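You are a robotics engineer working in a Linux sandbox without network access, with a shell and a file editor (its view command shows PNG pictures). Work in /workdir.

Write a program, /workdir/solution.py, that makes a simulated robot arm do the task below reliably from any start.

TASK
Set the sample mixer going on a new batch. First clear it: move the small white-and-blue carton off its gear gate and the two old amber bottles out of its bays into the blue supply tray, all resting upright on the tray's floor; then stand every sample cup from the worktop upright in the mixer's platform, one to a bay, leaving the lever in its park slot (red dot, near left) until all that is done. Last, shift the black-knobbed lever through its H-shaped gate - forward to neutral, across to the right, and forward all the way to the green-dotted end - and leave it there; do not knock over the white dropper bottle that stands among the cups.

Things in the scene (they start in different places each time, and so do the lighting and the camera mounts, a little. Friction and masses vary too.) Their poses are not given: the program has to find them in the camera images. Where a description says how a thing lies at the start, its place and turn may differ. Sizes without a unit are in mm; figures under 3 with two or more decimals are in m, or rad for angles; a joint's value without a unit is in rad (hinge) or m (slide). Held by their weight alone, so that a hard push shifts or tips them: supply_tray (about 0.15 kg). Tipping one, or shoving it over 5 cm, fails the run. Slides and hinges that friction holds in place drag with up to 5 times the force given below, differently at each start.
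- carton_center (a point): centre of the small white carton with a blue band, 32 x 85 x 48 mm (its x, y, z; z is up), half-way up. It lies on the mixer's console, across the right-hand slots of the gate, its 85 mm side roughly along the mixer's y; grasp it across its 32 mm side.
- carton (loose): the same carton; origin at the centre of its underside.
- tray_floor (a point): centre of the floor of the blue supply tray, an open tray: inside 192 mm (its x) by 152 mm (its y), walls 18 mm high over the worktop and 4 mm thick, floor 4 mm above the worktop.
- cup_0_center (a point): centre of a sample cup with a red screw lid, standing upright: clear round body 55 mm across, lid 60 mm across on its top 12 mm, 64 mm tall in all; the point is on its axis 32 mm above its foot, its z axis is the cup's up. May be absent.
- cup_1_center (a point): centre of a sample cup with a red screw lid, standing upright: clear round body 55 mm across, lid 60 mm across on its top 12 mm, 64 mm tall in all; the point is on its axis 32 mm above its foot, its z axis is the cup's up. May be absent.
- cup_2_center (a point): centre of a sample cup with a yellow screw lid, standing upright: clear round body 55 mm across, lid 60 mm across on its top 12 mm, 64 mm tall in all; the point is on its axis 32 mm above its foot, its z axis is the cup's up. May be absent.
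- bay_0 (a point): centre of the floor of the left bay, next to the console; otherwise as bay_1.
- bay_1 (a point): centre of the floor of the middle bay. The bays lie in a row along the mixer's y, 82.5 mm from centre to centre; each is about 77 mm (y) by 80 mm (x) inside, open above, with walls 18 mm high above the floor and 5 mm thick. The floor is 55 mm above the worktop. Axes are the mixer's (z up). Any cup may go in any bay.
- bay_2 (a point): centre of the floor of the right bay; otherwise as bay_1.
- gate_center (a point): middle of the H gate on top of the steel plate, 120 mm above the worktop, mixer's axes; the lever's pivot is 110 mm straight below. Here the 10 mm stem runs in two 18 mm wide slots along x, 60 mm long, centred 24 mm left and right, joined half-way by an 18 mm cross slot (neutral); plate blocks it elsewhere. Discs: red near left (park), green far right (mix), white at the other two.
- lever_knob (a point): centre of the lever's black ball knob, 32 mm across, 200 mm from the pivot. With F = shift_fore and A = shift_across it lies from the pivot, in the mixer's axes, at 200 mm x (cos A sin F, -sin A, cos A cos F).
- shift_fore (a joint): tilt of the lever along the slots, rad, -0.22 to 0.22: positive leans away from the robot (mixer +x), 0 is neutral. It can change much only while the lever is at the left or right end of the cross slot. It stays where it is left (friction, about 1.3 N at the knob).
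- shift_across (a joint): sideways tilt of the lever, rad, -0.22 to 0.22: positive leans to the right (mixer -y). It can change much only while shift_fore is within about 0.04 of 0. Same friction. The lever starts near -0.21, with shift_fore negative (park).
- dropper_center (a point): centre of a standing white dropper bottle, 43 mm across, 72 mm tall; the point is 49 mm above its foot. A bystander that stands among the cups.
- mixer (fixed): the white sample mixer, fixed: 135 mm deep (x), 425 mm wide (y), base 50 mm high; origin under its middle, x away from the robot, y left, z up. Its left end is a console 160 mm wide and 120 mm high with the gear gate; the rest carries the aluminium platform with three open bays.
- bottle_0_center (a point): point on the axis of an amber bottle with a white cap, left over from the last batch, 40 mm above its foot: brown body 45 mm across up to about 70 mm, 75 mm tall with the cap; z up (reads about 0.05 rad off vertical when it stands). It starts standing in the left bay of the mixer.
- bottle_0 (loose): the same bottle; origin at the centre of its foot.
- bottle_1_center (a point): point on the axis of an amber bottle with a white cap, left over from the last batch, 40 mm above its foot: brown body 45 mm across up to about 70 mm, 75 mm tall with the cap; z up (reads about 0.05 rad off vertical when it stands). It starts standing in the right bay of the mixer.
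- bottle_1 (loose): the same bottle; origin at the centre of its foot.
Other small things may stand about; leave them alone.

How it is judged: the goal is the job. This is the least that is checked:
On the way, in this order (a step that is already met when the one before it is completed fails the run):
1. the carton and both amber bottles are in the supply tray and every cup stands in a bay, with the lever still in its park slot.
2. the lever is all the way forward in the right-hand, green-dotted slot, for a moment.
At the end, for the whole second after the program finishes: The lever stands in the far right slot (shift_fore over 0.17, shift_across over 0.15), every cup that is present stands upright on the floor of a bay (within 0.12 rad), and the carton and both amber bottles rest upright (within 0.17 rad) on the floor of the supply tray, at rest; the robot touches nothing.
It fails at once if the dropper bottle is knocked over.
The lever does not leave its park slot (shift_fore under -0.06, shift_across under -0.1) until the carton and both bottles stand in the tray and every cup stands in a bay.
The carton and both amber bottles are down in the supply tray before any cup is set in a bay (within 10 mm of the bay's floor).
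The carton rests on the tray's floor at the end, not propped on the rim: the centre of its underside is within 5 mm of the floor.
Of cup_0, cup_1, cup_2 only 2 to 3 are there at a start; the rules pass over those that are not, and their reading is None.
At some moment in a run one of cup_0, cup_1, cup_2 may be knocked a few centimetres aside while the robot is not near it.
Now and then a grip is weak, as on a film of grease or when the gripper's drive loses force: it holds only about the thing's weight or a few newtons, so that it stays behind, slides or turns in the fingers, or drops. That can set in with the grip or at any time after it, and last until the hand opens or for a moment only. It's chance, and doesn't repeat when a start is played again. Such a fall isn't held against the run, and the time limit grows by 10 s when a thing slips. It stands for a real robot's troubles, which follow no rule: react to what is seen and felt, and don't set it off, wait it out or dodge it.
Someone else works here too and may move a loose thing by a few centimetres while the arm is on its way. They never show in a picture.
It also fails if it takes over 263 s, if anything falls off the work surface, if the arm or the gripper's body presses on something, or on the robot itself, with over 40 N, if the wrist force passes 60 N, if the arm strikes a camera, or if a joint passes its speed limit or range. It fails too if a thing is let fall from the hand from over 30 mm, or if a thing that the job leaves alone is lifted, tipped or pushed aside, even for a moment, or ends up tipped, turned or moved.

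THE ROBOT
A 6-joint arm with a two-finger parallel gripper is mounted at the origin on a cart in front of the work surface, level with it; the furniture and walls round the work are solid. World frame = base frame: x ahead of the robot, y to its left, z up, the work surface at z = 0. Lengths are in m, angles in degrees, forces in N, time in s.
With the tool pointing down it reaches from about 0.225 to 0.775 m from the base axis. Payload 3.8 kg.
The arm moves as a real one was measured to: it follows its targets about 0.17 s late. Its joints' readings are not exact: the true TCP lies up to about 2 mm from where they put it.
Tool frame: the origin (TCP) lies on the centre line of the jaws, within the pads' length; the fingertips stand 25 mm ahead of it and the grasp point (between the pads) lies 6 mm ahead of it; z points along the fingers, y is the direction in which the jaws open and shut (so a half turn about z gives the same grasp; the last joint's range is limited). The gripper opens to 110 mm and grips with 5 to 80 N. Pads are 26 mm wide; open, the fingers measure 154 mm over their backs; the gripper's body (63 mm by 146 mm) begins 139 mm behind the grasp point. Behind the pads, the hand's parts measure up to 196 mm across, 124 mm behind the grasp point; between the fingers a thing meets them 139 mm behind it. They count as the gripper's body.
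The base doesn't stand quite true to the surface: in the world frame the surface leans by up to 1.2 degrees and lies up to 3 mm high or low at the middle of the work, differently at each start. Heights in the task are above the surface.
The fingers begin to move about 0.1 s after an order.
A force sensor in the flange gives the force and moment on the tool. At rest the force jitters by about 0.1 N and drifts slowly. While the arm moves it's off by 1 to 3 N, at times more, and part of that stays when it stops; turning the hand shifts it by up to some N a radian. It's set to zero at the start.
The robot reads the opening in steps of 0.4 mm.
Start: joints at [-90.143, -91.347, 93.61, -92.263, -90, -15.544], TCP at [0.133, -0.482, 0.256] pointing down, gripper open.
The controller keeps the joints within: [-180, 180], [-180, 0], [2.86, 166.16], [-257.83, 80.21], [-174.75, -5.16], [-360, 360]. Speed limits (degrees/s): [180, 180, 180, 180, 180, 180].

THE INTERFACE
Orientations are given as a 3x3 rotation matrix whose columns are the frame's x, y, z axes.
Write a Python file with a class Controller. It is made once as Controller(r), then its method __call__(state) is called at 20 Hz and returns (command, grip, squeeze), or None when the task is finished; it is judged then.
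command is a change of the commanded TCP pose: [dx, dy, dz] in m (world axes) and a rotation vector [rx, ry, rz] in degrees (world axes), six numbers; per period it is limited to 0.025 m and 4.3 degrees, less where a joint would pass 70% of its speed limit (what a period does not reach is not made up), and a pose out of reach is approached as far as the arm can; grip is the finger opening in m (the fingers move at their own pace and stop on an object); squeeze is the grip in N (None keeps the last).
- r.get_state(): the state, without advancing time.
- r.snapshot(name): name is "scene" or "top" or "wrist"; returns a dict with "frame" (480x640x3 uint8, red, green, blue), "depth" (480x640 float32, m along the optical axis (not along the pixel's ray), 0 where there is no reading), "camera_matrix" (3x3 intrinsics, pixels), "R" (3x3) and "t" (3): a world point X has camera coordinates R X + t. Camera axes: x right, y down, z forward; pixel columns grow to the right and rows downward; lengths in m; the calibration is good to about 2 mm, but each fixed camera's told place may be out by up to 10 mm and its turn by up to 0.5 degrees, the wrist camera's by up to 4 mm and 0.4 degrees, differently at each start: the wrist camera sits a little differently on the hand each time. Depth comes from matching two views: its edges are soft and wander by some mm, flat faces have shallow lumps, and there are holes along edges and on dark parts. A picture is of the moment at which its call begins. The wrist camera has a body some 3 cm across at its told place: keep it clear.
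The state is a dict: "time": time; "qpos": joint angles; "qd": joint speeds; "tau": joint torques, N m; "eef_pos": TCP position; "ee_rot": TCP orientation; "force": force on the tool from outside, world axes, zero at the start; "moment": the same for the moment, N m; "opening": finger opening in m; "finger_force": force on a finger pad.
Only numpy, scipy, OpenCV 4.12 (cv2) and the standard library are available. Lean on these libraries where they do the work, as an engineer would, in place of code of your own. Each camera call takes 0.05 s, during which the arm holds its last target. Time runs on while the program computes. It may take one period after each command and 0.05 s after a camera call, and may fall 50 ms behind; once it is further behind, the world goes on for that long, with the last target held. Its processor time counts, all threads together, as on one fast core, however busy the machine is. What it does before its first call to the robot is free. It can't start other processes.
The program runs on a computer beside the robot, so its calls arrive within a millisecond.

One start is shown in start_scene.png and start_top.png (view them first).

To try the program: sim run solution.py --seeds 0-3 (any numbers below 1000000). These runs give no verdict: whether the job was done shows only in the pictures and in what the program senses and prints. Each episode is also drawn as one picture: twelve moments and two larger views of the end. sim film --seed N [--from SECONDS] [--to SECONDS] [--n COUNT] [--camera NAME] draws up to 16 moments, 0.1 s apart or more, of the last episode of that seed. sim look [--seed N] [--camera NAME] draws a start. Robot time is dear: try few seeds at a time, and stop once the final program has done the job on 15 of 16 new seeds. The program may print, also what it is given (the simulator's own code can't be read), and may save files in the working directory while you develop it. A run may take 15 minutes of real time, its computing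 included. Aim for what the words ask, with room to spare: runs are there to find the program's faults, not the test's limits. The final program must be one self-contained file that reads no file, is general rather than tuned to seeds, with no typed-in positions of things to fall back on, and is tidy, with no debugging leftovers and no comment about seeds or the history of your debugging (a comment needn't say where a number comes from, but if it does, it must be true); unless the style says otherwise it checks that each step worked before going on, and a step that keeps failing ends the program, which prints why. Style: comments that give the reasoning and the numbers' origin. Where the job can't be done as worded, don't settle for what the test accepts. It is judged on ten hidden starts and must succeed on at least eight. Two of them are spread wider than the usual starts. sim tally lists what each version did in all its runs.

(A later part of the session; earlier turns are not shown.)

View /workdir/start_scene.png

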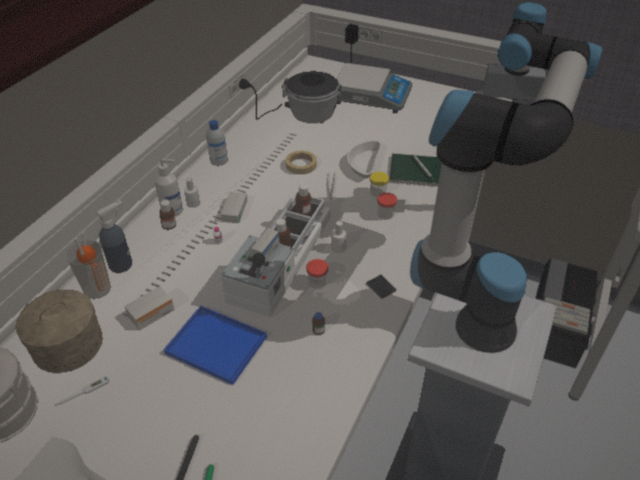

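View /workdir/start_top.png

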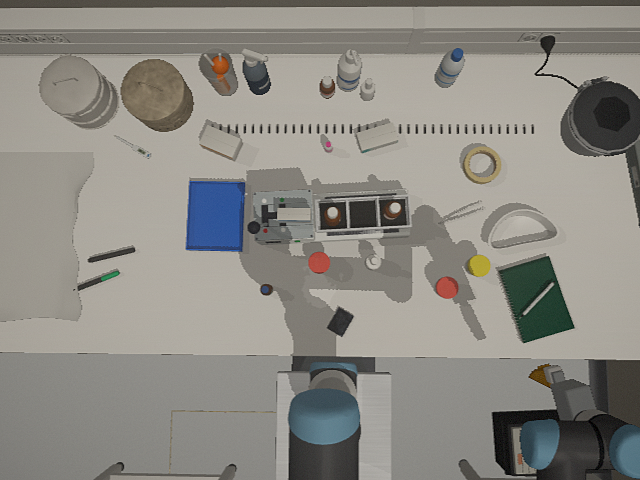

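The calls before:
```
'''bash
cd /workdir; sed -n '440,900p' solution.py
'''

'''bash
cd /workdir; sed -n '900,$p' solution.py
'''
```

```text
    def surface(self):
        return self.frame.out(self.shape.surface)

    def distance(self, points):
        return self.shape.distance(self.frame.into(points))


def resting_up(shape, R):
    """How a thing held at R (in the tool frame) gets set down: (attitude, direction to turn up).

    The hand can lean so far and no more: it stands (0), else it lies (1), else it stays on
    its head (2). The 0.1 rad to spare is for things that settle a little in the grip.
    """
    axis = R[:, 2]
    side = axis * axis[2] - UP
    sides = [side] if shape.round else [sign * R[:, k] for k in (0, 1) for sign in (1, -1)]
    for attitude, up in [(0, axis)] + [(1, side) for side in sides]:
        if norm(up) > 0.1 and angle(up, -UP) < MAX_LEAN + 0.1:
            return attitude, up
    return 2, -axis


def fit_shape(shape, points, marked, start, freedoms, close=False):
    """Fit a shape's pose from `start`.

    `freedoms` picks from 0..5: shifts along x, y, z and turns about them, round the shape's
    centre. A start known to be `close` isn't drawn away by the points of a touching neighbour.
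    """
    middle = Frame(shape.height / 2 * UP)
    centre = start.out(middle.p)
    some = thin(np.arange(len(points)), 400)
    points, marked = points[some], marked[some]

    def frame(x):
        step = x @ np.eye(6)[freedoms]
        return Frame(centre + step[:3], turn(*step[3:]) @ start.R) @ middle.inverse()

    def residuals(x):       # the weak pull towards the start fixes a round thing's spin
        return np.r_[shape.misfit(frame(x).into(points), marked), 0.003 * x]

    x = np.zeros(len(freedoms))
    return frame(robust_fit(residuals, x, (0.002,), "arctan") if close else robust_fit(residuals, x))


def sight_of(shape, frame, view):
    """Of a shape's surface points that face the camera: how many it sees, sees through, and all."""
    surface = frame.out(shape.surface)
    sight = view.camera.p - surface
    facing = np.sum(shape.normals @ frame.R.T * sight, 1) > 0.4 * norm(sight, axis=1)
    hollow = view.beyond(surface[facing], view.nearest) > 0.007     # forgives edges 2 pixels of wander
    solid = (view.beyond(surface[facing], view.depth) > -0.007) & ~hollow
    return solid.sum(), hollow.sum(), facing.sum()


def fit_quality(shape, frame, points, marked, view):
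    """Near 1 if the pose explains the points and the camera doesn't see through it."""
    local = frame.into(points)
    explained = np.abs(shape.misfit(local, marked)) < 0.004
    # Points well clear of it may be a neighbour's, and count for little.
    share = np.average(explained, weights=np.where(shape.distance(local) < 0.015, 1, 0.3))
    if explained.sum() < 40 or (shape.mark and np.mean(marked[explained]) < 0.06):
        return 0.0
    solid, hollow, facing = sight_of(shape, frame, view)
    return share * solid / max(solid + hollow, 0.5 * facing, 1)


def fit_resting(thing, points, marked, view, surroundings):
    """(quality, Frame) of a thing in a cluster: upright if that fits well, else in any attitude."""
    shape = thing.shape
    crown = points[marked] if shape is CUP else points
    top = np.percentile(crown[:, 2], 95)
    crown = crown[crown[:, 2] > top - 0.008, :2].astype(np.float32)
    centre, size, degrees = cv2.minAreaRect(crown)
    centre = lid_centre(crown) if shape is CUP else centre
    across = wrap(np.radians(degrees + 90 * (size[0] > size[1])), np.pi)

    def attempt(start, freedoms=(0, 1, 2, 3, 4, 5), close=False):
        frame = fit_shape(shape, points, marked, start, list(freedoms), close)
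        sunk = -surroundings(frame.out(shape.surface)).min()     # a real pose isn't inside anything
        return fit_quality(shape, frame, points, marked, view) * np.interp(sunk, (0.004, 0.012), (1, 0.3)), frame

    upright = attempt(flat(*centre, across, top - shape.height), (0, 1, 2, 5), close=shape is CUP)
    if upright[0] > 0.8:
        return upright
    if shape.round:
        attitudes = [turn(0, 0, yaw) @ turn(0, tilt, 0) for yaw in across + np.arange(4) * np.pi / 2
                     for tilt in (0.6, np.pi / 2)] + [turn(np.pi, 0, 0)]
    else:
        attitudes = [turn(0, 0, across) @ R for R in
                     (turn(0, np.pi / 2, 0), turn(np.pi / 2, 0, 0), turn(0.5, 0, 0), turn(-0.5, 0, 0))]
    fits = [attempt(upright[1]), attempt(thing.frame, close=True)]
    for R in attitudes:
        surface = shape.surface @ R.T
        fits.append(attempt(Frame(np.r_[points[:, :2].mean(0) - surface[:, :2].mean(0), top - surface[:, 2].max()], R)))
    best = max(fits, key=lambda fit: fit[0])
    return best if best[0] > upright[0] + 0.07 else upright


def band_seen(frame, view):
    """Whether the carton's band is where this pose puts it; None if that side is out of sight.

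    The band runs along the top 12 mm of one long side, the one that faces the robot at the start.
    """
    strip = frame.out([(-0.016, y, 0.041) for y in np.linspace(-0.035, 0.035, 21)])
    pixels, _, inside = view.project(strip)
    if not inside.all() or angle(-frame.R[:, 0], view.camera.p - strip[10]) > 1.2:
        return None
    return view.colour("band", 1)[pixels].mean() > 0.3


def orient_carton(carton, frame, view):
    """Of the four poses that fill the same box, the one the carton is most likely in.

    It tumbles about its long side sooner than end over end; after a fall the band decides.
    """
    middle = Frame(CARTON.height / 2 * UP)
    poses = [frame @ middle @ Frame(R=np.diag(signs)) @ middle.inverse()
             for signs in ((1, 1, 1), (-1, -1, 1), (-1, 1, -1), (1, -1, -1))]

    def likelihood(pose):
        band = band_seen(pose, view) if carton.tumbled else None
        return np.sum(pose.R * carton.frame.R, axis=0) @ (0, 1, 0.5) + (0 if band is None else 10 if band else -10)

    best = max(poses, key=likelihood)
    carton.tumbled = carton.tumbled and not band_seen(best, view)
    return best


class World:
    """What is known of the scene: models of the job's things and points for all else."""

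    def __init__(self, mixer, tray):
        self.mixer, self.tray = mixer, tray
        self.lever = (-0.2, -0.21)
        self.things = []
        self.others = np.empty((0, 3))      # points of all that no model accounts for
        self.columns = cKDTree(self.others)
        self.clutter = np.zeros(MAP_SHAPE)  # heights of the bystanders at the start

    def fixed_distance(self, points):
        return np.min([points[..., 2], mixer_distance(self.mixer.into(points)),
                       tray_distance(self.tray.into(points))], axis=0)

    def lever_distance(self, points):
        return lever_distance(self.mixer.into(points), *self.lever)

    def loose_mask(self, view, margin):
        """Pixels that show neither worktop, mixer, lever nor tray."""
        mask = view.valid & (view.points[..., 2] > margin) & in_work_area(view.points)
        points = view.points[mask]
        mask[mask] = np.minimum(self.fixed_distance(points), self.lever_distance(points)) > margin
        return cv2.morphologyEx(mask.astype(np.uint8), cv2.MORPH_OPEN, np.ones((2, 2)), anchor=(0, 0)).astype(bool) & mask

    def unexplained(self, points, margin, but=None):
        keep = np.ones(len(points), bool)
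        for thing in self.things:
            if thing.seen and thing is not but:
                keep &= thing.distance(points) > margin
        return keep

    def is_clutter(self, points):
        heights = self.clutter[cells(points)]
        return (heights > 0) & (points[:, 2] < heights + 0.025)     # the top camera rounds peaks off

    def absorb(self, view):
        """Replace the bystanders' points wherever this view had sight of them."""
        for thing in self.things:
            solid, hollow, _ = sight_of(thing.shape, thing.frame, view)
            if hollow > max(solid, 15):     # no longer there; its points count as a bystander's
                thing.seen = False
        hidden = ~(view.beyond(self.others, view.depth) > -0.015)
        points = np.vstack([self.others[hidden], view.points[self.loose_mask(view, 0.008)]])
        points = points[self.unexplained(points, 0.012)]
        self.others = points[np.unique(np.floor(points / CELL), axis=0, return_index=True)[1]]
        # What stands under a point can't be seen, so each counts as a column on the worktop.
        columns = [self.others[self.others[:, 2] >= drop] - drop * UP for drop in np.arange(0, 0.2, 0.008)]
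        self.columns = cKDTree(np.vstack(columns), balanced_tree=False)

    def find(self, thing, view, radius):
        """Update a thing's pose from the nearest cluster that fits it; True if one does."""
        mask = self.loose_mask(view, 0.006)
        mask &= norm(view.points[..., :2] - thing.centre[:2], axis=-1) < radius + 0.05
        mask[mask] = self.unexplained(view.points[mask], 0.006, but=thing)
        points = view.points[mask]
        marked = view.colour(thing.shape.mark)[mask] if thing.shape.mark else np.zeros(len(points), bool)
        # Bystanders can look like the job's things, and a thing may have come to lie against one.
        known = self.is_clutter(points)
        groups = [g if known[g].mean() < 0.15 else g[~known[g]] for g in clusters(points, 80) if known[g].mean() < 0.75]
        groups = [g for g in groups if len(g) >= 80 and (not thing.shape.mark or marked[g].mean() > 0.04)]
        groups.sort(key=lambda g: norm(points[g, :2].mean(0) - thing.centre[:2]))
        for group in groups[:4]:
            quality, frame = fit_resting(thing, points[group], marked[group], view, self.fixed_distance)
            if quality > 0.5:
                thing.frame = orient_carton(thing, frame, view) if thing.shape is CARTON else frame
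                thing.seen = True
                return True
        return False

    def find_knob(self, view):
        """Update the lever's angles; returns the knob's centre, or None if it isn't seen."""
        points = view.points[view.valid & (view.points[..., 2] > 0.19)]
        points = points[box(self.mixer.into(points), PIVOT + LEVER_LENGTH * UP, (0.07, 0.07, 0.025)) < 0]
        if len(points) < 30:
            return None
        knob = robust_fit(lambda c: norm(points - c, axis=1) - KNOB_RADIUS, np.median(points, 0) - 0.012 * UP)
        x, y, z = self.mixer.into(knob) - PIVOT
        if abs(norm((x, y, z)) - LEVER_LENGTH) > 0.01:
            return None
        self.lever = (np.arctan2(x, z), np.arctan2(-y, np.hypot(x, z)))
        return knob

    def bay_of(self, point):
        offsets = np.abs(self.mixer.into(point) - BAYS)[:, :2].max(1)
        return offsets.argmin() if offsets.min() < 0.04 else None

    def at_goal(self, thing):
        """Upright on the right floor; the limits lie inside the task's."""
        foot = thing.frame.p
        if not thing.seen or thing.tilt > 0.1:
            return False
        if thing.shape is CUP:
            return self.bay_of(foot) is not None and abs(foot[2] - BAYS[0, 2]) < 0.006
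        inside = box(self.tray.into(thing.surface)[:, :2], 0, TRAY_INSIDE).max() < 0.004
        return inside and abs(foot[2] - TRAY_FLOOR) < 0.006

    def choose(self, thing, candidates, opening, held=None, width=None):
        """The first hand pose of `candidates` with room all round, else the roomiest.

        Returns (pose, room): room is 1 with 4 mm to the rigid surroundings and 12 mm to
        anything that could be knocked, and 0 or less on touching. A set-down gives the
        `held` load's Frame; a grasp gives the `width` the jaws will shut to, since they
        mustn't catch a wall along with the thing.
        """
        neighbours = [t for t in self.things if t.seen and t is not thing]
        outline = hand_points(opening)
        if width:
            sweep = np.vstack([hand_points(between) for between in np.arange(width, opening, 0.008)])
            outline = np.vstack([outline, sweep[sweep[:, 2] > -0.015]])
        load = held.out(thin(thing.shape.surface, 200)) if held else np.empty((0, 3))
        best = (None, -np.inf)
        for pose in candidates:
            hand = hand_frame(pose)
            joint4, reachable = inner_wrist(hand)
            if not (reachable and inner_wrist(hand_frame(raised(pose, pose[2] + 0.07)))[1]):
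                continue
            # The load is tested 10 mm up, where it doesn't touch its own floor.
            points = np.vstack([hand.out(outline), hand.out(load) + 0.01 * UP, joint4 - 0.07 * UP])
            room = self.fixed_distance(points).min() / 0.004
            if room <= best[1]:
                continue
            gaps = [self.columns.query(points, distance_upper_bound=0.02)[0].min() - 0.003,
                    self.lever_distance(points).min()] + [t.distance(points).min() for t in neighbours]
            room = min(room, min(gaps) / 0.012)
            if room > best[1]:
                best = (pose, room)
            if room >= 1:
                break
        return best

    def grasps(self, thing):
        """Hand poses that grasp a thing, as a list of (attitude after, jaw width, poses), best first.

        The nearer the fingers point along the thing's axis, from top to foot, the less the
        hand has to lean to stand it up; then come a deep grasp and the usual yaw.
        """
        shape, R = thing.shape, thing.frame.R
        if shape.round:
            level = np.cross(R[:, 2], UP) / np.sin(thing.tilt) if thing.tilt > 0.1 else np.cross(self.mixer.R[:, 1], R[:, 2])
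            sides = [(turn(*R[:, 2] * a) @ level / norm(level), shape.size[0]) for a in np.arange(24) * np.pi / 12]
        else:
            sides = [(sign * R[:, k], shape.size[k]) for k in (0, 1) for sign in (1, -1)]
        options = [(jaw, width, turn(*jaw * bend) @ -R[:, 2], shape.grasp_height, abs(bend))
                   for jaw, width in sides
                   for bend in np.radians([0, 20, -20, 45, -45, 70, -70, 90, -90, 135, -135, 180])]
        if abs(R[2, 2]) < 0.4:      # lying: as a last resort, take it by its ends
            along = R[2, 2] * R[:, 2] - UP
            options += [(sign * R[:, 2], shape.size[2], along / norm(along), shape.size[2] / 2, np.pi / 2) for sign in (1, -1)]
        ranked = {}
        for (jaw, width, along, height, bend), back in product(options, (0, 0.006, 0.012, 0.018)):
            if abs(jaw[2]) < 0.4 and angle(along, -UP) < MAX_LEAN and back < (0.02 if shape is CARTON else 0.015):
                tcp = thing.frame.out(height * UP) - (GRASP_POINT + back) * along
                hand = Frame(tcp, np.c_[np.cross(jaw, along), jaw, along])
                pose = hand_pose(hand)
                cost = 4 * bend + back / 0.006 + 10 * abs(jaw[2]) + abs(pose[3] - WORK_YAW - self.mixer.yaw) / 4
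                ranked.setdefault((resting_up(shape, hand.R.T @ R)[0], width), []).append((cost, pose))
        return [(*key, [pose for _, pose in sorted(ranked[key], key=lambda ranking: ranking[0])])
                for key in sorted(ranked)]

    def best_grasp(self, thing):
        """(pose, jaw width, opening on the way down), opening less where it is tight; or None."""
        options = []
        for (_, width, poses), extra in product(self.grasps(thing), (JAW_ROOM, JAW_ROOM / 2)):
            opening = min(width + extra, FULL_OPEN)
            pose, room = self.choose(thing, poses, opening, width=width)
            options.append((room, pose, width, opening))
            if room > 0.5:
                break
        room, *grasp = max(options, key=lambda option: option[0], default=(-1,))
        return grasp if room > 0 else None

    def can_be_raised(self, thing, frame, attitude):
        """Whether, left at `frame`, it could next be grasped so as to end nearer upright."""
        return any(self.choose(thing, poses, min(width + JAW_ROOM, FULL_OPEN), width=width)[1] > 0.6
                   for after, width, poses in self.grasps(Thing(thing.shape, frame)) if after < attitude)

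    def put_downs(self, thing, held, spots, yaws):
        """Hand poses that rest the held thing on each spot, as upright as the hand can."""
        bend = swing(resting_up(thing.shape, held.R)[1], -UP)
        for yaw, spot in product(yaws, spots):
            R = hand_frame((0, 0, 0, yaw, 0, 0)).R @ turn(*bend)
            load = Frame(R=R) @ held
            centre = load.out(thing.shape.height / 2 * UP)
            yield hand_pose(Frame(spot - np.r_[centre[:2], load.out(thing.shape.surface)[:, 2].min()], R))

    def goal_pose(self, thing, held, opening):
        """The hand pose that stands its load at its goal; None if there is no room for that."""
        if resting_up(thing.shape, held.R)[0]:
            return None
        if thing.shape is CUP:
            taken = [self.bay_of(t.centre) for t in self.things if t is not thing and t.seen]
            spots = sorted((self.mixer.out(bay) for k, bay in enumerate(BAYS) if k not in taken),
                           key=lambda spot: norm(spot - thing.centre))
            yaws = self.mixer.yaw + WORK_YAW + TURNS
        else:
            grid = sorted(product(np.arange(-0.06, 0.061, 0.01), np.arange(-0.045, 0.046, 0.009)),
                          key=lambda xy: norm(np.subtract(xy, thing.slot)))
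            spots = self.tray.out([(*xy, TRAY_FLOOR) for xy in grid])
            yaws = self.tray.yaw + WORK_YAW + TURNS[:4]
        # Near its slot at any turn is better than far from it, in the next thing's way.
        for some in (spots[:9], spots[9:]):
            pose, room = self.choose(thing, self.put_downs(thing, held, some, yaws), opening, held)
            if room > 0.5:
                return pose
        return None

    def spare_pose(self, thing, held, opening, pose):
        """A hand pose near `pose` that rests its load on free worktop, as upright as it can."""
        attitude = resting_up(thing.shape, held.R)[0]
        spots = np.array([(x, y, 0) for x in np.arange(0.32, 0.7, 0.03) for y in np.arange(-0.5, 0.6, 0.03)])
        obstacles = np.vstack([self.others] + [t.surface for t in self.things if t is not thing])
        free = np.min([cKDTree(obstacles[:, :2]).query(spots[:, :2])[0], mixer_distance(self.mixer.into(spots)),
                       tray_distance(self.tray.into(spots))], axis=0)
        cost = norm((spots - thing.centre)[:, :2], axis=1) - 5 * np.minimum(free, 0.1)
        yaws = sorted(WORK_YAW + TURNS, key=lambda yaw: abs(wrap(yaw - pose[3])))
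        roomy = []
        for spot in spots[np.argsort(cost)[:20]]:
            for candidate in self.put_downs(thing, held, [spot], yaws):
                if self.choose(thing, [candidate], opening, held)[1] > 0.6:
                    if not attitude or self.can_be_raised(thing, hand_frame(candidate) @ held, attitude):
                        return candidate
                    roomy.append(candidate)
        if not roomy:
            raise Stop(f"there is no room to set the {thing.shape.name} down")
        return roomy[0]

    def route(self, thing, held, opening, start, goal):
        """Hand poses from over `start` to over `goal` that carry a thing low and clear.

        A grip can fail at any time, so the route is the cheapest by length, by the height
        the load would fall and by its nearness to things it could knock over.
        """
        loose = height_map(np.vstack([self.others] + [t.surface for t in self.things if t.seen and t is not thing]))
        plan = cell_centres(np.moveaxis(np.indices(MAP_SHAPE), 0, -1))
        in_mixer = self.mixer.into(np.dstack([plan, np.zeros(MAP_SHAPE)]))[..., :2]
        ground = np.max([(box(in_mixer, 0, (0.0675, 0.2125)) < 0) * 0.073,
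                         (box(in_mixer, CONSOLE[:2], (0.0675, 0.08)) < 0) * CONSOLE[2],
                         (box(self.tray.into(np.dstack([plan, np.zeros(MAP_SHAPE)]))[..., :2], 0, TRAY_INSIDE + TRAY_WALL) < 0) * TRAY_RIM], axis=0)
        knob = PIVOT + LEVER_LENGTH * lever_axis(*self.lever)
        stem = np.linspace(PIVOT, knob, 12)[6:]
        lever = np.max([(norm(in_mixer - p[:2], axis=-1) < r) * (p[2] + r)
                        for p, r in zip(stem, [0.008] * 5 + [KNOB_RADIUS])], axis=0)
        heights = np.max([loose, ground, lever], axis=0)

        # How far the hand and its load hang under the TCP, cell by cell, at any turn on
        # the way. Grown by 10 mm sideways and 25 mm downwards for errors and for sliding.
        outline = np.vstack([hand_points(opening), held.out(thing.shape.surface)])
        swept = np.vstack([outline @ hand_frame(p).R.T for p in np.linspace(start, goal, 9)])
        swept = swept[swept[:, 2] < 0.2]
        reach = int(np.abs(swept[:, :2]).max() / CELL) + 4
        hang = np.full((2 * reach + 1,) * 2, -1.0)
        np.maximum.at(hang, tuple((reach - np.rint(swept[:, :2] / CELL).astype(int)).T), 0.025 - swept[:, 2])
        hang = ndimage.maximum_filter(hang, footprint=cv2.getStructuringElement(cv2.MORPH_ELLIPSE, (5, 5)))
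        needed = ndimage.grey_dilation(heights, structure=hang, footprint=hang > -1, mode="constant")

        nearness = np.exp(-ndimage.distance_transform_edt(np.maximum(loose, lever) < 0.03) * CELL / 0.04)
        toll = 1 + 15 * (needed - ground) + 12 * nearness + 50 * (np.abs(norm(plan, axis=-1) - 0.53) > 0.23) + 50 * (plan[..., 0] < 0.3)
        index = np.arange(toll.size).reshape(MAP_SHAPE)
        edges = []
        for di, dj in ((0, 1), (1, 0), (1, 1), (1, -1)):
            a = index[1:-1, 1:-1].ravel()
            b = a + di * MAP_SHAPE[1] + dj
            climb = np.abs(needed.flat[a] - needed.flat[b])
            edges.append((a, b, np.hypot(di, dj) * CELL * (toll.flat[a] + toll.flat[b]) / 2 + 3 * climb))
        a, b, cost = np.hstack(edges)
        graph = coo_matrix((cost, (a.astype(int), b.astype(int))), (toll.size,) * 2).tocsr()
        towards_goal = dijkstra(graph, False, index[cells(goal)], return_predecessors=True)[1]
        nodes = [index[cells(start)]]
        while towards_goal[nodes[-1]] >= 0:
            nodes.append(towards_goal[nodes[-1]])
        xy = cell_centres(np.column_stack(np.unravel_index(nodes, MAP_SHAPE)))
        xy = ndimage.gaussian_filter1d(np.vstack([[start[:2]] * 6, xy, [goal[:2]] * 6]), 2, axis=0, mode="nearest")

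        # One rise and one descent, no steeper than 45 degrees.
        z = needed[cells(xy)]
        z[0], z[-1] = max(z[0], start[2]), max(z[-1], goal[2] + 0.02)
        z = np.minimum(np.maximum.accumulate(z), np.maximum.accumulate(z[::-1])[::-1])
        way = np.r_[0, np.cumsum(norm(np.diff(xy, axis=0), axis=1))]
        z = np.max(z - np.abs(way[:, None] - way), axis=1)
        return np.column_stack([xy, z, np.linspace(start[3:], goal[3:], len(z))])


# ---------------------------------------------------------------- the robot

class Controller:
    """The job is one generator, `run`; each value it yields is one period's command."""

    def __init__(self, robot):
        self.robot = robot
        self.table = Frame()            # table frame in the base frame
        self.camera_error = Frame()     # correction of the wrist camera, in the tool frame
        self.grip = FULL_OPEN
        self.making_room = False
        self.job = self.run()

    def __call__(self, state):
        self.state = state
        try:
            command = next(self.job, None)
        except Stop as reason:
            print(f"Stopped at {state['time']:.0f} s: {reason}")
            return None
        return None if command is None else (command, self.grip, SQUEEZE)

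    def say(self, text):
        print(f"{self.state['time']:5.1f} s  {text}")

    # ---- motion

    @property
    def measured(self):
        """The hand's Frame in the base frame, by the joint readings."""
        return Frame(self.state["eef_pos"], self.state["ee_rot"])

    @property
    def hand(self):
        return self.table.inverse() @ self.measured

    @property
    def force(self):
        return self.state["force"] @ self.table.R

    def command(self, pose):
        """One period's step towards a pose. Commands are changes, so their sum is kept in `sent`."""
        target = self.table @ hand_frame(pose)
        shift = target.p - self.sent.p
        spin = Rotation.from_matrix(target.R @ self.sent.R.T).as_rotvec()
        share = 1 / max(1, norm(shift) / 0.024, norm(spin) / np.radians(4.2))      # a period's limits
        self.pose, self.sent = np.array(pose), Frame(self.sent.p + share * shift, turn(*share * spin) @ self.sent.R)
        yield share * np.r_[shift, np.degrees(spin)]

    def wait(self, seconds):
```

```text
    def wait(self, seconds):
        for _ in range(round(seconds / PERIOD)):
            yield from self.command(self.pose)

    def settle(self):
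        """Wait out the arm's lag. If it stays short, the controller cut some steps: start afresh."""
        for _ in range(20):
            if norm(self.measured.p - self.sent.p) < 0.0006 and np.abs(self.state["qd"]).max() < 1:
                return
            yield from self.wait(PERIOD)
        pose = hand_pose(self.hand)
        pose[3] = self.pose[3] + wrap(pose[3] - self.pose[3])
        self.sent, self.pose = self.measured, pose

    def follow(self, poses, speed, limit=20.0, watch=None):
        """Move through poses with a smooth start and stop; False if cut short.

        It is cut short when `watch` says so or the force changes by `limit`, plus 10 N for
        each radian turned, as the sensor's zero moves with the hand's turn.
        """
        poses = np.vstack([self.pose, poses])
        steps = np.diff(poses, axis=0)
        # Turning at 1.1 rad/s leaves joint 6 room under its limit for the base's share.
        times = np.r_[0, np.cumsum(np.maximum(norm(steps[:, :3], axis=1) / speed, norm(steps[:, 3:], axis=1) / 1.1) + 1e-6)]
        ramp = np.hanning(int(np.clip(speed / 0.03, 2, 10)) + 2)
        pace = np.convolve(np.ones(int(times[-1] / PERIOD) + 1), ramp[1:-1])
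        zero = self.force
        for t in np.cumsum(pace) / pace.sum() * times[-1]:
            yield from self.command([np.interp(t, times, column) for column in poses.T])
            pressed = norm(self.force - zero) > limit + 10 * norm(self.pose[3:] - poses[0, 3:])
            if pressed or (watch and watch()):
                yield from self.command(np.r_[self.hand.p, self.pose[3:]])     # take back the lag
                return False
        return True

    def rise(self):
        if self.pose[2] < TRAVEL_Z - 0.01:
            yield from self.follow([self.reachable(raised(self.pose, TRAVEL_Z))], 0.25, limit=30)

    def travel(self, pose):
        """Move the empty hand: up, over everything in an arc round the base, and down."""
        yield from self.rise()
        way = np.linspace(self.pose, self.reachable(raised(pose, max(pose[2], TRAVEL_Z))), 20)
        radius = np.linspace(*norm(way[[0, -1], :2], axis=1), 20)
        way[:, :2] *= (radius / norm(way[:, :2], axis=1))[:, None]
        for leg in (way, [pose], [pose]):      # the repeat makes up for steps cut short
            if norm(leg[-1] - self.pose) > 1e-4 and not (yield from self.follow(leg, 0.3)):
                raise Stop("the hand met something on its way")
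            if norm(pose - self.pose) < 1e-4:
                yield from self.settle()

    @staticmethod
    def reachable(pose):
        """The pose, drawn towards the middle of the arm's range as far as reach demands."""
        pose = np.array(pose, float)
        for _ in range(40):
            if inner_wrist(hand_frame(pose))[1]:
                break
            pose[:2] *= 0.99 if norm(pose[:2]) > 0.5 else 1.02
        return pose

    def set_jaws(self, opening):
        """Order an opening and wait until the fingers have stopped."""
        self.grip = opening
        readings = []
        while len(readings) < 6 or (np.ptp(readings[-4:]) > 0.0005 and len(readings) < 50):
            yield from self.wait(PERIOD)
            readings.append(self.state["opening"])

    # ---- looking

    def shoot(self):
        self.state = self.robot.get_state()
        return self.robot.snapshot("wrist"), self.measured, self.state["opening"]

    def wrist_view(self, shot, hand, opening):
        to_table = self.table.inverse()
        view = View(shot, to_table @ hand @ self.camera_error @ hand.inverse() @ told_camera(shot), 2)
        view.hide_hand(to_table @ hand, opening)
        return view

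    def look(self):
        view = self.wrist_view(*self.shoot())
        self.world.tray = fit_tray(view, self.world.tray) or self.world.tray
        return view

    def look_from_above(self, point, yaw=None):
        """Open the hand and look with the camera nearly over a point, clear of the fingers."""
        yaw = WORK_YAW + self.world.mixer.yaw if yaw is None else yaw
        yield from self.rise()
        self.grip = FULL_OPEN
        x, y = point[:2] + 0.04 * np.array([np.cos(yaw), np.sin(yaw)])
        yield from self.travel(self.reachable([x, y, TRAVEL_Z, yaw, 0, 0]))
        return self.look()

    def top_view(self):
        shot = self.robot.snapshot("top")
        return View(shot, self.top_to_table @ told_camera(shot), 1)

    def survey(self):
        """Map the scene with the top camera, then make the map exact with the wrist's."""
        shot = self.robot.snapshot("top")
        view = View(shot, told_camera(shot), 1)
        points = thin(view.points[view.valid & in_work_area(view.points)], 3000)
        plane = robust_fit(lambda x: plane_frame(*x).into(points)[:, 2], np.zeros(3))
        self.top_to_table = plane_frame(*plane).inverse()
        top = View(shot, self.top_to_table @ told_camera(shot), 1)
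        rough = flat(*rough_mixer(top))

        # Two views far apart and a third a quarter turn round, all from places where
        # neither the lever nor the carton hides the red dot.
        shots = []
        for tcp, yaw in (((-0.10, -0.07, 0.30), np.pi), ((-0.10, 0.10, 0.30), np.pi), ((-0.01, 0.035, 0.30), WORK_YAW)):
            yield from self.travel(self.reachable([*rough.out(tcp), yaw + rough.yaw, 0, 0]))
            shots.append(self.shoot())
        mixer = self.calibrate(shots, rough)
        self.pose = hand_pose(self.table.inverse() @ self.sent)

        # The mixer, seen by both cameras, takes most of the error out of the top one.
        self.top_to_table = Frame(mixer.p - rough.p) @ self.top_to_table
        top = View(shot, self.top_to_table @ told_camera(shot), 1)
        world = self.world = World(mixer, rough_tray(top))
        # The carton goes to the far end of the tray, the bottles side by side at the near end.
        self.old_batch = [Thing(CARTON, mixer @ Frame(CONSOLE), (0.05, 0)),
                          Thing(BOTTLE, mixer @ Frame(BAYS[0]), (-0.04, 0.036)),
                          Thing(BOTTLE, mixer @ Frame(BAYS[2]), (-0.04, -0.036))]
        self.cups = [Thing(CUP, Frame(foot)) for foot in rough_cups(top)]
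        if not 2 <= len(self.cups) <= 3:
            raise Stop(f"{len(self.cups)} cups are in sight, not two or three")
        world.things = self.old_batch + self.cups
        views = [self.wrist_view(*s) for s in shots]
        world.find_knob(views[-1])
        for thing in self.old_batch:
            world.find(thing, views[1], 0.06)
        for cup in self.cups:
            cup.seen = True
        points = top.points[world.loose_mask(top, 0.018)]
        world.others = points[world.unexplained(points, 0.022)]
        beside_mixer = box(mixer.into(world.others)[:, :2], 0, (0.0675, 0.2125)) > 0
        world.clutter = ndimage.maximum_filter(height_map(world.others[beside_mixer]), 3)
        for view in views:
            world.absorb(view)

    def calibrate(self, shots, rough):
        """Fit the worktop, the mixer and the wrist camera's turn and sideways offset together.

        The camera's errors move with the hand and the scene doesn't, which parts the two.
        Returns the mixer's Frame.
        """
        views = [self.wrist_view(*s) for s in shots]
        hands = [s[1] for s in shots]
        eye = hands[0].into(views[0].camera.p)
        clouds = []
        for view in views:
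            points = view.points[view.valid & in_work_area(view.points)]
            near = mixer_distance(rough.into(points)) < 0.025
            clouds.append(np.vstack([thin(points[near], 4000), thin(points[~near], 1000)]))

        def unpack(x):
            error = Frame(eye + (*x[6:8], 0), turn(*x[8:])) @ Frame(-eye)
            table, mixer = plane_frame(*x[:3]), flat(*x[3:6])
            return table, mixer, error, [(table @ mixer).inverse() @ h @ error @ h.inverse() for h in hands]

        def residuals(x, dots):
            parts = [0.02 * x[6:]]
            for to_mixer, cloud, view, dot in zip(unpack(x)[3], clouds, views, dots):
                points = to_mixer.out(cloud)
                parts.append(np.minimum(points[:, 2], mixer_distance(points)))
                if dot:     # a sharp colour landmark, worth many depth points
                    camera = to_mixer @ view.camera
                    ray = camera.R @ view.rays(*dot)
                    miss = camera.p + ray * (RED_DOT[2] - camera.p[2]) / ray[2] - RED_DOT
                    parts.append(np.tile(miss[:2], 300))
            return np.concatenate(parts)

        x = robust_fit(lambda x: residuals(x, [None] * len(shots)), np.r_[0, 0, 0, rough.p[:2], rough.yaw, np.zeros(5)], (0.006,))
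        self.table, mixer, self.camera_error, _ = unpack(x)
        dots = [red_dot_pixel(self.wrist_view(*s), mixer) for s in shots]
        x = robust_fit(lambda x: residuals(x, dots), x, (0.003,))
        if np.mean(np.abs(residuals(x, dots)) < 0.004) < 0.6:
            raise Stop("the mixer's model doesn't fit the wrist camera's pictures")
        self.table, mixer, self.camera_error, _ = unpack(x)
        return mixer

    def spot(self, thing, view, radius):
        found = self.world.find(thing, view, radius)
        self.world.absorb(view)
        return found

    def locate(self, thing):
        """Find a thing where it should be or near there, else search for it."""
        view = yield from self.look_from_above(thing.centre)
        if not (self.spot(thing, view, 0.08) or self.spot(thing, view, 0.25)):
            yield from self.search(thing)
        if thing.shape is CARTON and thing.tumbled and abs(thing.frame.R[2, 0]) < 0.5:
            yield from self.read_band(thing)

    def search(self, thing):
        """Clear the top camera's view and go to look at whatever is new in it."""
        self.say(f"searching for the {thing.shape.name}")
        world, thing.seen = self.world, False
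        yield from self.travel(self.park)
        top = self.top_view()
        points = top.points[world.loose_mask(top, 0.015) & (top.points[..., 2] < 0.19)]
        points = points[world.unexplained(points, 0.015) & ~world.is_clutter(points)]
        places = [points[group].mean(0) for group in clusters(points, 40)]
        places.sort(key=lambda place: norm(place - thing.centre))
        for place in places[:3]:
            thing.frame = Frame(place)
            if self.spot(thing, (yield from self.look_from_above(place)), 0.1):
                return
        raise Stop(f"the {thing.shape.name} can't be found")

    def read_band(self, carton):
        """Look at a fallen carton's long sides, from 0.25 m aside, to see which way up it is."""
        across = carton.frame.R[:, 0] * (1, 1, 0)
        yaw = WORK_YAW + wrap(np.arctan2(across[1], across[0]), np.pi)
        for side in (-1, 1):
            if carton.tumbled:
                self.spot(carton, (yield from self.look_from_above(carton.centre + side * 0.25 * across, yaw)), 0.05)
        carton.tumbled = False
        self.spot(carton, (yield from self.look_from_above(carton.centre)), 0.05)

    def see_in_hand(self, thing, held):
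        """The load's Frame in the tool frame as the camera sees it now; None if it doesn't.

        Flat pads leave it three freedoms: along x and z, and turning about the jaws' axis.
        Only if those don't explain the picture is it allowed to have slid far or hang askew.
        """
        view, hand, shape = self.look(), self.hand, thing.shape
        local = hand.into(view.points)
        mask = view.valid & (shape.distance(held.into(local)) < 0.045) & (np.abs(local[..., 1]) < 0.045)
        points = view.points[mask]
        mask[mask] = (self.world.fixed_distance(points) > 0.005) & self.world.unexplained(points, 0.005, but=thing)
        marked = view.colour(shape.mark)[mask] if shape.mark else np.zeros(mask.sum(), bool)
        best = (0.3, None)
        tries = [(held, [0, 2, 4], True)] + [
            (Frame(slide * UP, turn(0, spin, 0)) @ held, freedoms, False)
            for freedoms, slide, spin in product(([0, 2, 4], [0, 1, 2, 3, 4]), (0, 0.025), (0, 0.6, -0.6))]
        for start, freedoms, close in tries:
            if mask.sum() < 100 or best[0] > 0.8:
                break
            fit = fit_shape(shape, local[mask], marked, start, freedoms, close)
            quality = fit_quality(shape, hand @ fit, view.points[mask], marked, view)
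            if quality > best[0] + 0.07:
                best = (quality, fit)
        if best[1]:
            thing.frame, thing.seen = hand @ best[1], True
            view.valid &= thing.distance(view.points) > 0.02
            self.world.absorb(view)
        return best[1]

    # ---- handling

    def pick(self, thing):
        """Close the fingers on a thing; returns (its Frame in the tool frame, a safe opening) or None."""
        world = self.world
        for _ in range(3):
            grasp = world.best_grasp(thing)
            if grasp is None:
                yield from self.make_room(thing)
                return None
            pose, width, opening = grasp
            hover = raised(pose, thing.surface[:, 2].max() + TIP + 0.025)
            if norm(hover - self.pose) > 0.01:
                yield from self.rise()
                self.grip = opening
                yield from self.travel(hover)
            # Look again from close by: it may have been moved while the arm was on its way.
            before = thing.frame
            if not self.spot(thing, self.look(), 0.06):
                return None
            shift = thing.centre - before.out(thing.shape.height / 2 * UP)
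            if norm(shift) < 0.005 and angle(before.R[:, 2], thing.frame.R[:, 2]) < 0.2:
                break
        else:
            return None
        pose = pose + np.r_[shift, 0, 0, 0]
        self.grip = opening
        yield from self.follow([raised(pose, self.pose[2])], 0.1)
        yield from self.settle()
        if not (yield from self.follow([pose], 0.07, limit=8)):
            self.say("the fingers met something")
            return None
        yield from self.settle()
        yield from self.set_jaws(0)
        if abs(self.state["opening"] - width) > 0.012:
            self.say(f"the jaws shut to {1000 * self.state['opening']:.0f} mm, not on the {thing.shape.name}")
            yield from self.set_jaws(opening)
            return None
        held = self.hand.inverse() @ thing.frame
        held.p[1] -= held.out(thing.shape.size[2] / 2 * UP)[1]     # the jaws have centred it
        return held, opening

    def make_room(self, thing):
        """Put aside the thing of the job that hems another in; it is fetched again later."""
        near = [t for t in self.world.things if t is not thing and t.distance(thing.surface).min() < 0.04]
        if not near or self.making_room:
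            raise Stop(f"there is no room for the fingers at the {thing.shape.name}")
        neighbour = min(near, key=lambda t: t.distance(thing.surface).min())
        self.say(f"moving the {neighbour.shape.name} out of the way")
        self.making_room = True
        yield from self.locate(neighbour)
        yield from self.transfer(neighbour)
        self.making_room = False

    def lower(self, pose, watch):
        """Bring the load down until it is felt to rest, at a crawl for the last 6 mm.

        The arm is stiff (some 20 N a millimetre) and late, so it touches at 12 mm/s.
        """
        yield from self.follow([raised(pose, self.pose[2])], 0.08)
        yield from self.settle()
        if watch():
            return
        if (yield from self.follow([raised(pose, min(pose[2] + 0.006, self.pose[2]))], 0.07, limit=7, watch=watch)):
            yield from self.settle()
            yield from self.follow([raised(pose, pose[2] - 0.006)], 0.012, limit=3, watch=watch)
        yield from self.wait(0.2)

    def transfer(self, thing):
        """One try at taking a thing to its goal, or to a better attitude on the way there."""
        world, name = self.world, thing.shape.name
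        picked = yield from self.pick(thing)
        if picked is None:
            return
        width, origin = self.state["opening"], self.pose
        held, release = picked[0], min(picked[1], width + 0.02)

        def shut():
            return self.state["opening"] < width - 0.006

        def weak():
            return shut() or self.state["finger_force"] < 0.7 * SQUEEZE

        def put_back(sag=0.0):
            self.say(f"weak grip on the {name}: putting it back")
            if not shut():
                yield from self.lower(raised(origin, origin[2] + sag), shut)
            thing.frame, thing.tumbled = hand_frame(origin) @ grasped, thing.tumbled or shut()
            yield from self.set_jaws(release)

        # See that it came along before it is taken anywhere.
        grasped = self.see_in_hand(thing, held) or held
        yield from self.follow([raised(origin, origin[2] + 0.015)], 0.08, watch=weak)
        yield from self.settle()
        held = None if shut() else self.see_in_hand(thing, grasped)
        sag = (Thing(thing.shape, self.hand @ grasped).centre - thing.centre)[2] if held else 0.0
        if held is None or sag > 0.004 or weak():
            yield from put_back(sag)
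            return

        rest, tray = None, world.tray
        for _ in range(6):
            # Keep to the resting pose once chosen, for as long as it serves.
            goal, room = world.choose(thing, [hand_pose(rest @ held.inverse())] if rest else [], release, held)
            if room < 0.3 or norm(goal[4:]) > MAX_LEAN + 0.2 or norm(world.tray.p - tray.p) > 0.005:
                goal = None if self.making_room else world.goal_pose(thing, held, release)
                goal = world.spare_pose(thing, held, release, self.pose) if goal is None else goal
                rest, tray = hand_frame(goal) @ held, world.tray
            goal[3] = self.pose[3] + wrap(goal[3] - self.pose[3]) if abs(wrap(goal[3] - self.pose[3])) < 0.3 else goal[3]
            floor = rest.out(thing.shape.surface)[:, 2].min()
            arrived = norm(goal[:2] - self.pose[:2]) < 0.012 and norm(goal[3:] - self.pose[3:]) < 0.15
            if arrived:
                yield from self.lower(goal, shut)
            else:
                route = world.route(thing, held, width, self.pose, goal)
                at_origin = norm(self.pose[:2] - origin[:2]) < 0.002 and not (self.pose[3:] - origin[3:]).any()
                clear = yield from self.follow([raised(self.pose, route[0, 2])], 0.15, watch=weak if at_origin else shut)
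                if at_origin and weak() and not shut():
                    yield from put_back()
                    return
                if clear:
                    yield from self.follow(route, 0.18, limit=12, watch=shut)
                yield from self.settle()
            if shut():      # it is gone, unless the jaws have caught a narrower part
                yield from self.set_jaws(0)
                width = self.state["opening"]
                if width < 0.6 * thing.shape.size[0]:
                    self.say(f"the {name} was dropped")
                    thing.frame, thing.seen, thing.tumbled = self.hand @ held, False, True
                    yield from self.set_jaws(release)
                    return
            held = self.see_in_hand(thing, held) or held
            thing.frame = self.hand @ held
            if arrived and thing.surface[:, 2].min() < floor + 0.008:
                yield from self.set_jaws(release)
                return
            if arrived:
                self.say(f"the {name} met something on its way down")
                yield from self.follow([raised(self.pose, self.pose[2] + 0.02)], 0.08, watch=shut)
                yield from self.settle()
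        raise Stop(f"the {name} can't be set down")

    def deliver(self, thing):
        """Work on a thing until it is seen at its goal; returns whether it had to be handled."""
        for tries in range(8):
            yield from self.locate(thing)
            if self.world.at_goal(thing):
                self.say(f"{thing.shape.name} in place")
                return tries > 0
            yield from self.transfer(thing)
        raise Stop(f"the {thing.shape.name} didn't get to its place in eight tries")

    def make_sure(self, *groups):
        """Look over each group again and put right what is astray, until a round needs nothing."""
        for _ in range(4):
            handled = False
            for group in groups:
                view = yield from self.look_from_above(np.mean([t.centre for t in group], axis=0))
                for thing in [t for t in group if not (self.world.find(t, view, 0.05) and self.world.at_goal(t))]:
                    handled |= yield from self.deliver(thing)
            if not handled:
                return
        raise Stop("things keep leaving their places")

    # ---- the lever

    def lever_pose(self, angles, offset):
        """The hand leans with the lever, so that the ball needn't roll between the pads.

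        It leans 0.15 rad less far forward than the lever, which saves reach.
        """
        lever = Frame(PIVOT, turn(0, angles[0], 0) @ turn(angles[1], 0, 0))
        grasp = Frame(LEVER_LENGTH * UP, turn(0, -0.15, 0)) @ hand_frame((0, 0, GRASP_POINT - 0.002, WORK_YAW, 0, 0))
        return hand_pose(Frame(offset) @ self.world.mixer @ lever @ grasp)

    def shift_lever(self, knob):
        """Grasp the knob and take it through the gate from wherever it stands."""
        world = self.world
        aim = np.array(world.lever)     # (fore, across) that the hand is at
        offset = knob - world.mixer.out(PIVOT + LEVER_LENGTH * lever_axis(*aim))
        opening = self.grip = 2 * KNOB_RADIUS + JAW_ROOM
        pose = self.lever_pose(aim, offset)
        yield from self.travel(self.reachable(raised(pose, TRAVEL_Z)))
        yield from self.follow([raised(pose, pose[2] + 0.05)], 0.1)
        if not (yield from self.follow([pose], 0.07, limit=8)):
            return
        yield from self.settle()
        zero = self.force
        yield from self.set_jaws(0)

        def move(joint, to):
            start, aim[joint] = aim.copy(), to
            way = [self.lever_pose(angles, offset) for angles in np.linspace(start, aim, 12)]
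            free = yield from self.follow(way, 0.035, limit=18, watch=lambda: self.state["opening"] < 0.02)
            yield from self.settle()
            offset[2] += (self.force - zero)[2] / 30e3      # yield along the stem, where all is stiff
            return free

        def push(joint, end):
            """Move one joint to `end`, by sight; False if it doesn't get there.

            The fingers give about 1 mm a newton, so the lever's drag of up to 6.5 N leaves
            it as much as 0.03 rad behind: the hand goes on by what is seen to be missing.
            """
            to = end + 0.015 * np.sign(end - aim[joint])
            for _ in range(3):
                if not (yield from move(joint, to)) or world.find_knob(self.look()) is None:
                    return False
                missing = end - world.lever[joint]
                if abs(missing) < 0.008 or (end and missing < 0):
                    break
                to = np.clip(to + missing, end - 0.05, end + 0.05)
            yield from move(joint, world.lever[joint])      # take the strain out of the fingers
            return abs(missing) < 0.025

        legs = [(0, 0.0), (1, SLOT_ACROSS), (0, SLOT_END)]
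        # Neutral is skipped if an earlier try has got it to the right-hand slots.
        for joint, end in legs[1:] if aim[1] > 0.15 else legs:
            if not (yield from push(joint, end)):
                break
        yield from self.set_jaws(opening)

    def start_mixer(self):
        gate = self.world.mixer.out(PIVOT)
        for _ in range(5):
            knob = self.world.find_knob((yield from self.look_from_above(gate - (0, 0.03, 0))))
            if knob is None:
                continue
            fore, across = self.world.lever
            self.say(f"lever at fore {fore:.3f}, across {across:.3f}")
            if fore > 0.2 and across > 0.18:
                return
            yield from self.shift_lever(knob)
        raise Stop("the lever didn't get to the green dot")

    # ---- the job

    def run(self):
        self.sent = self.measured
        self.pose = hand_pose(self.hand)
        self.park = raised(self.pose, TRAVEL_Z)     # at the start the arm hides nothing
        yield from self.survey()
        for thing in self.old_batch:
            yield from self.deliver(thing)
        yield from self.make_sure(self.old_batch)
        for cup in self.cups:
            yield from self.deliver(cup)
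        yield from self.make_sure(self.old_batch, self.cups)
        yield from self.start_mixer()
        yield from self.make_sure(self.cups, self.old_batch)
        self.say("done")
```

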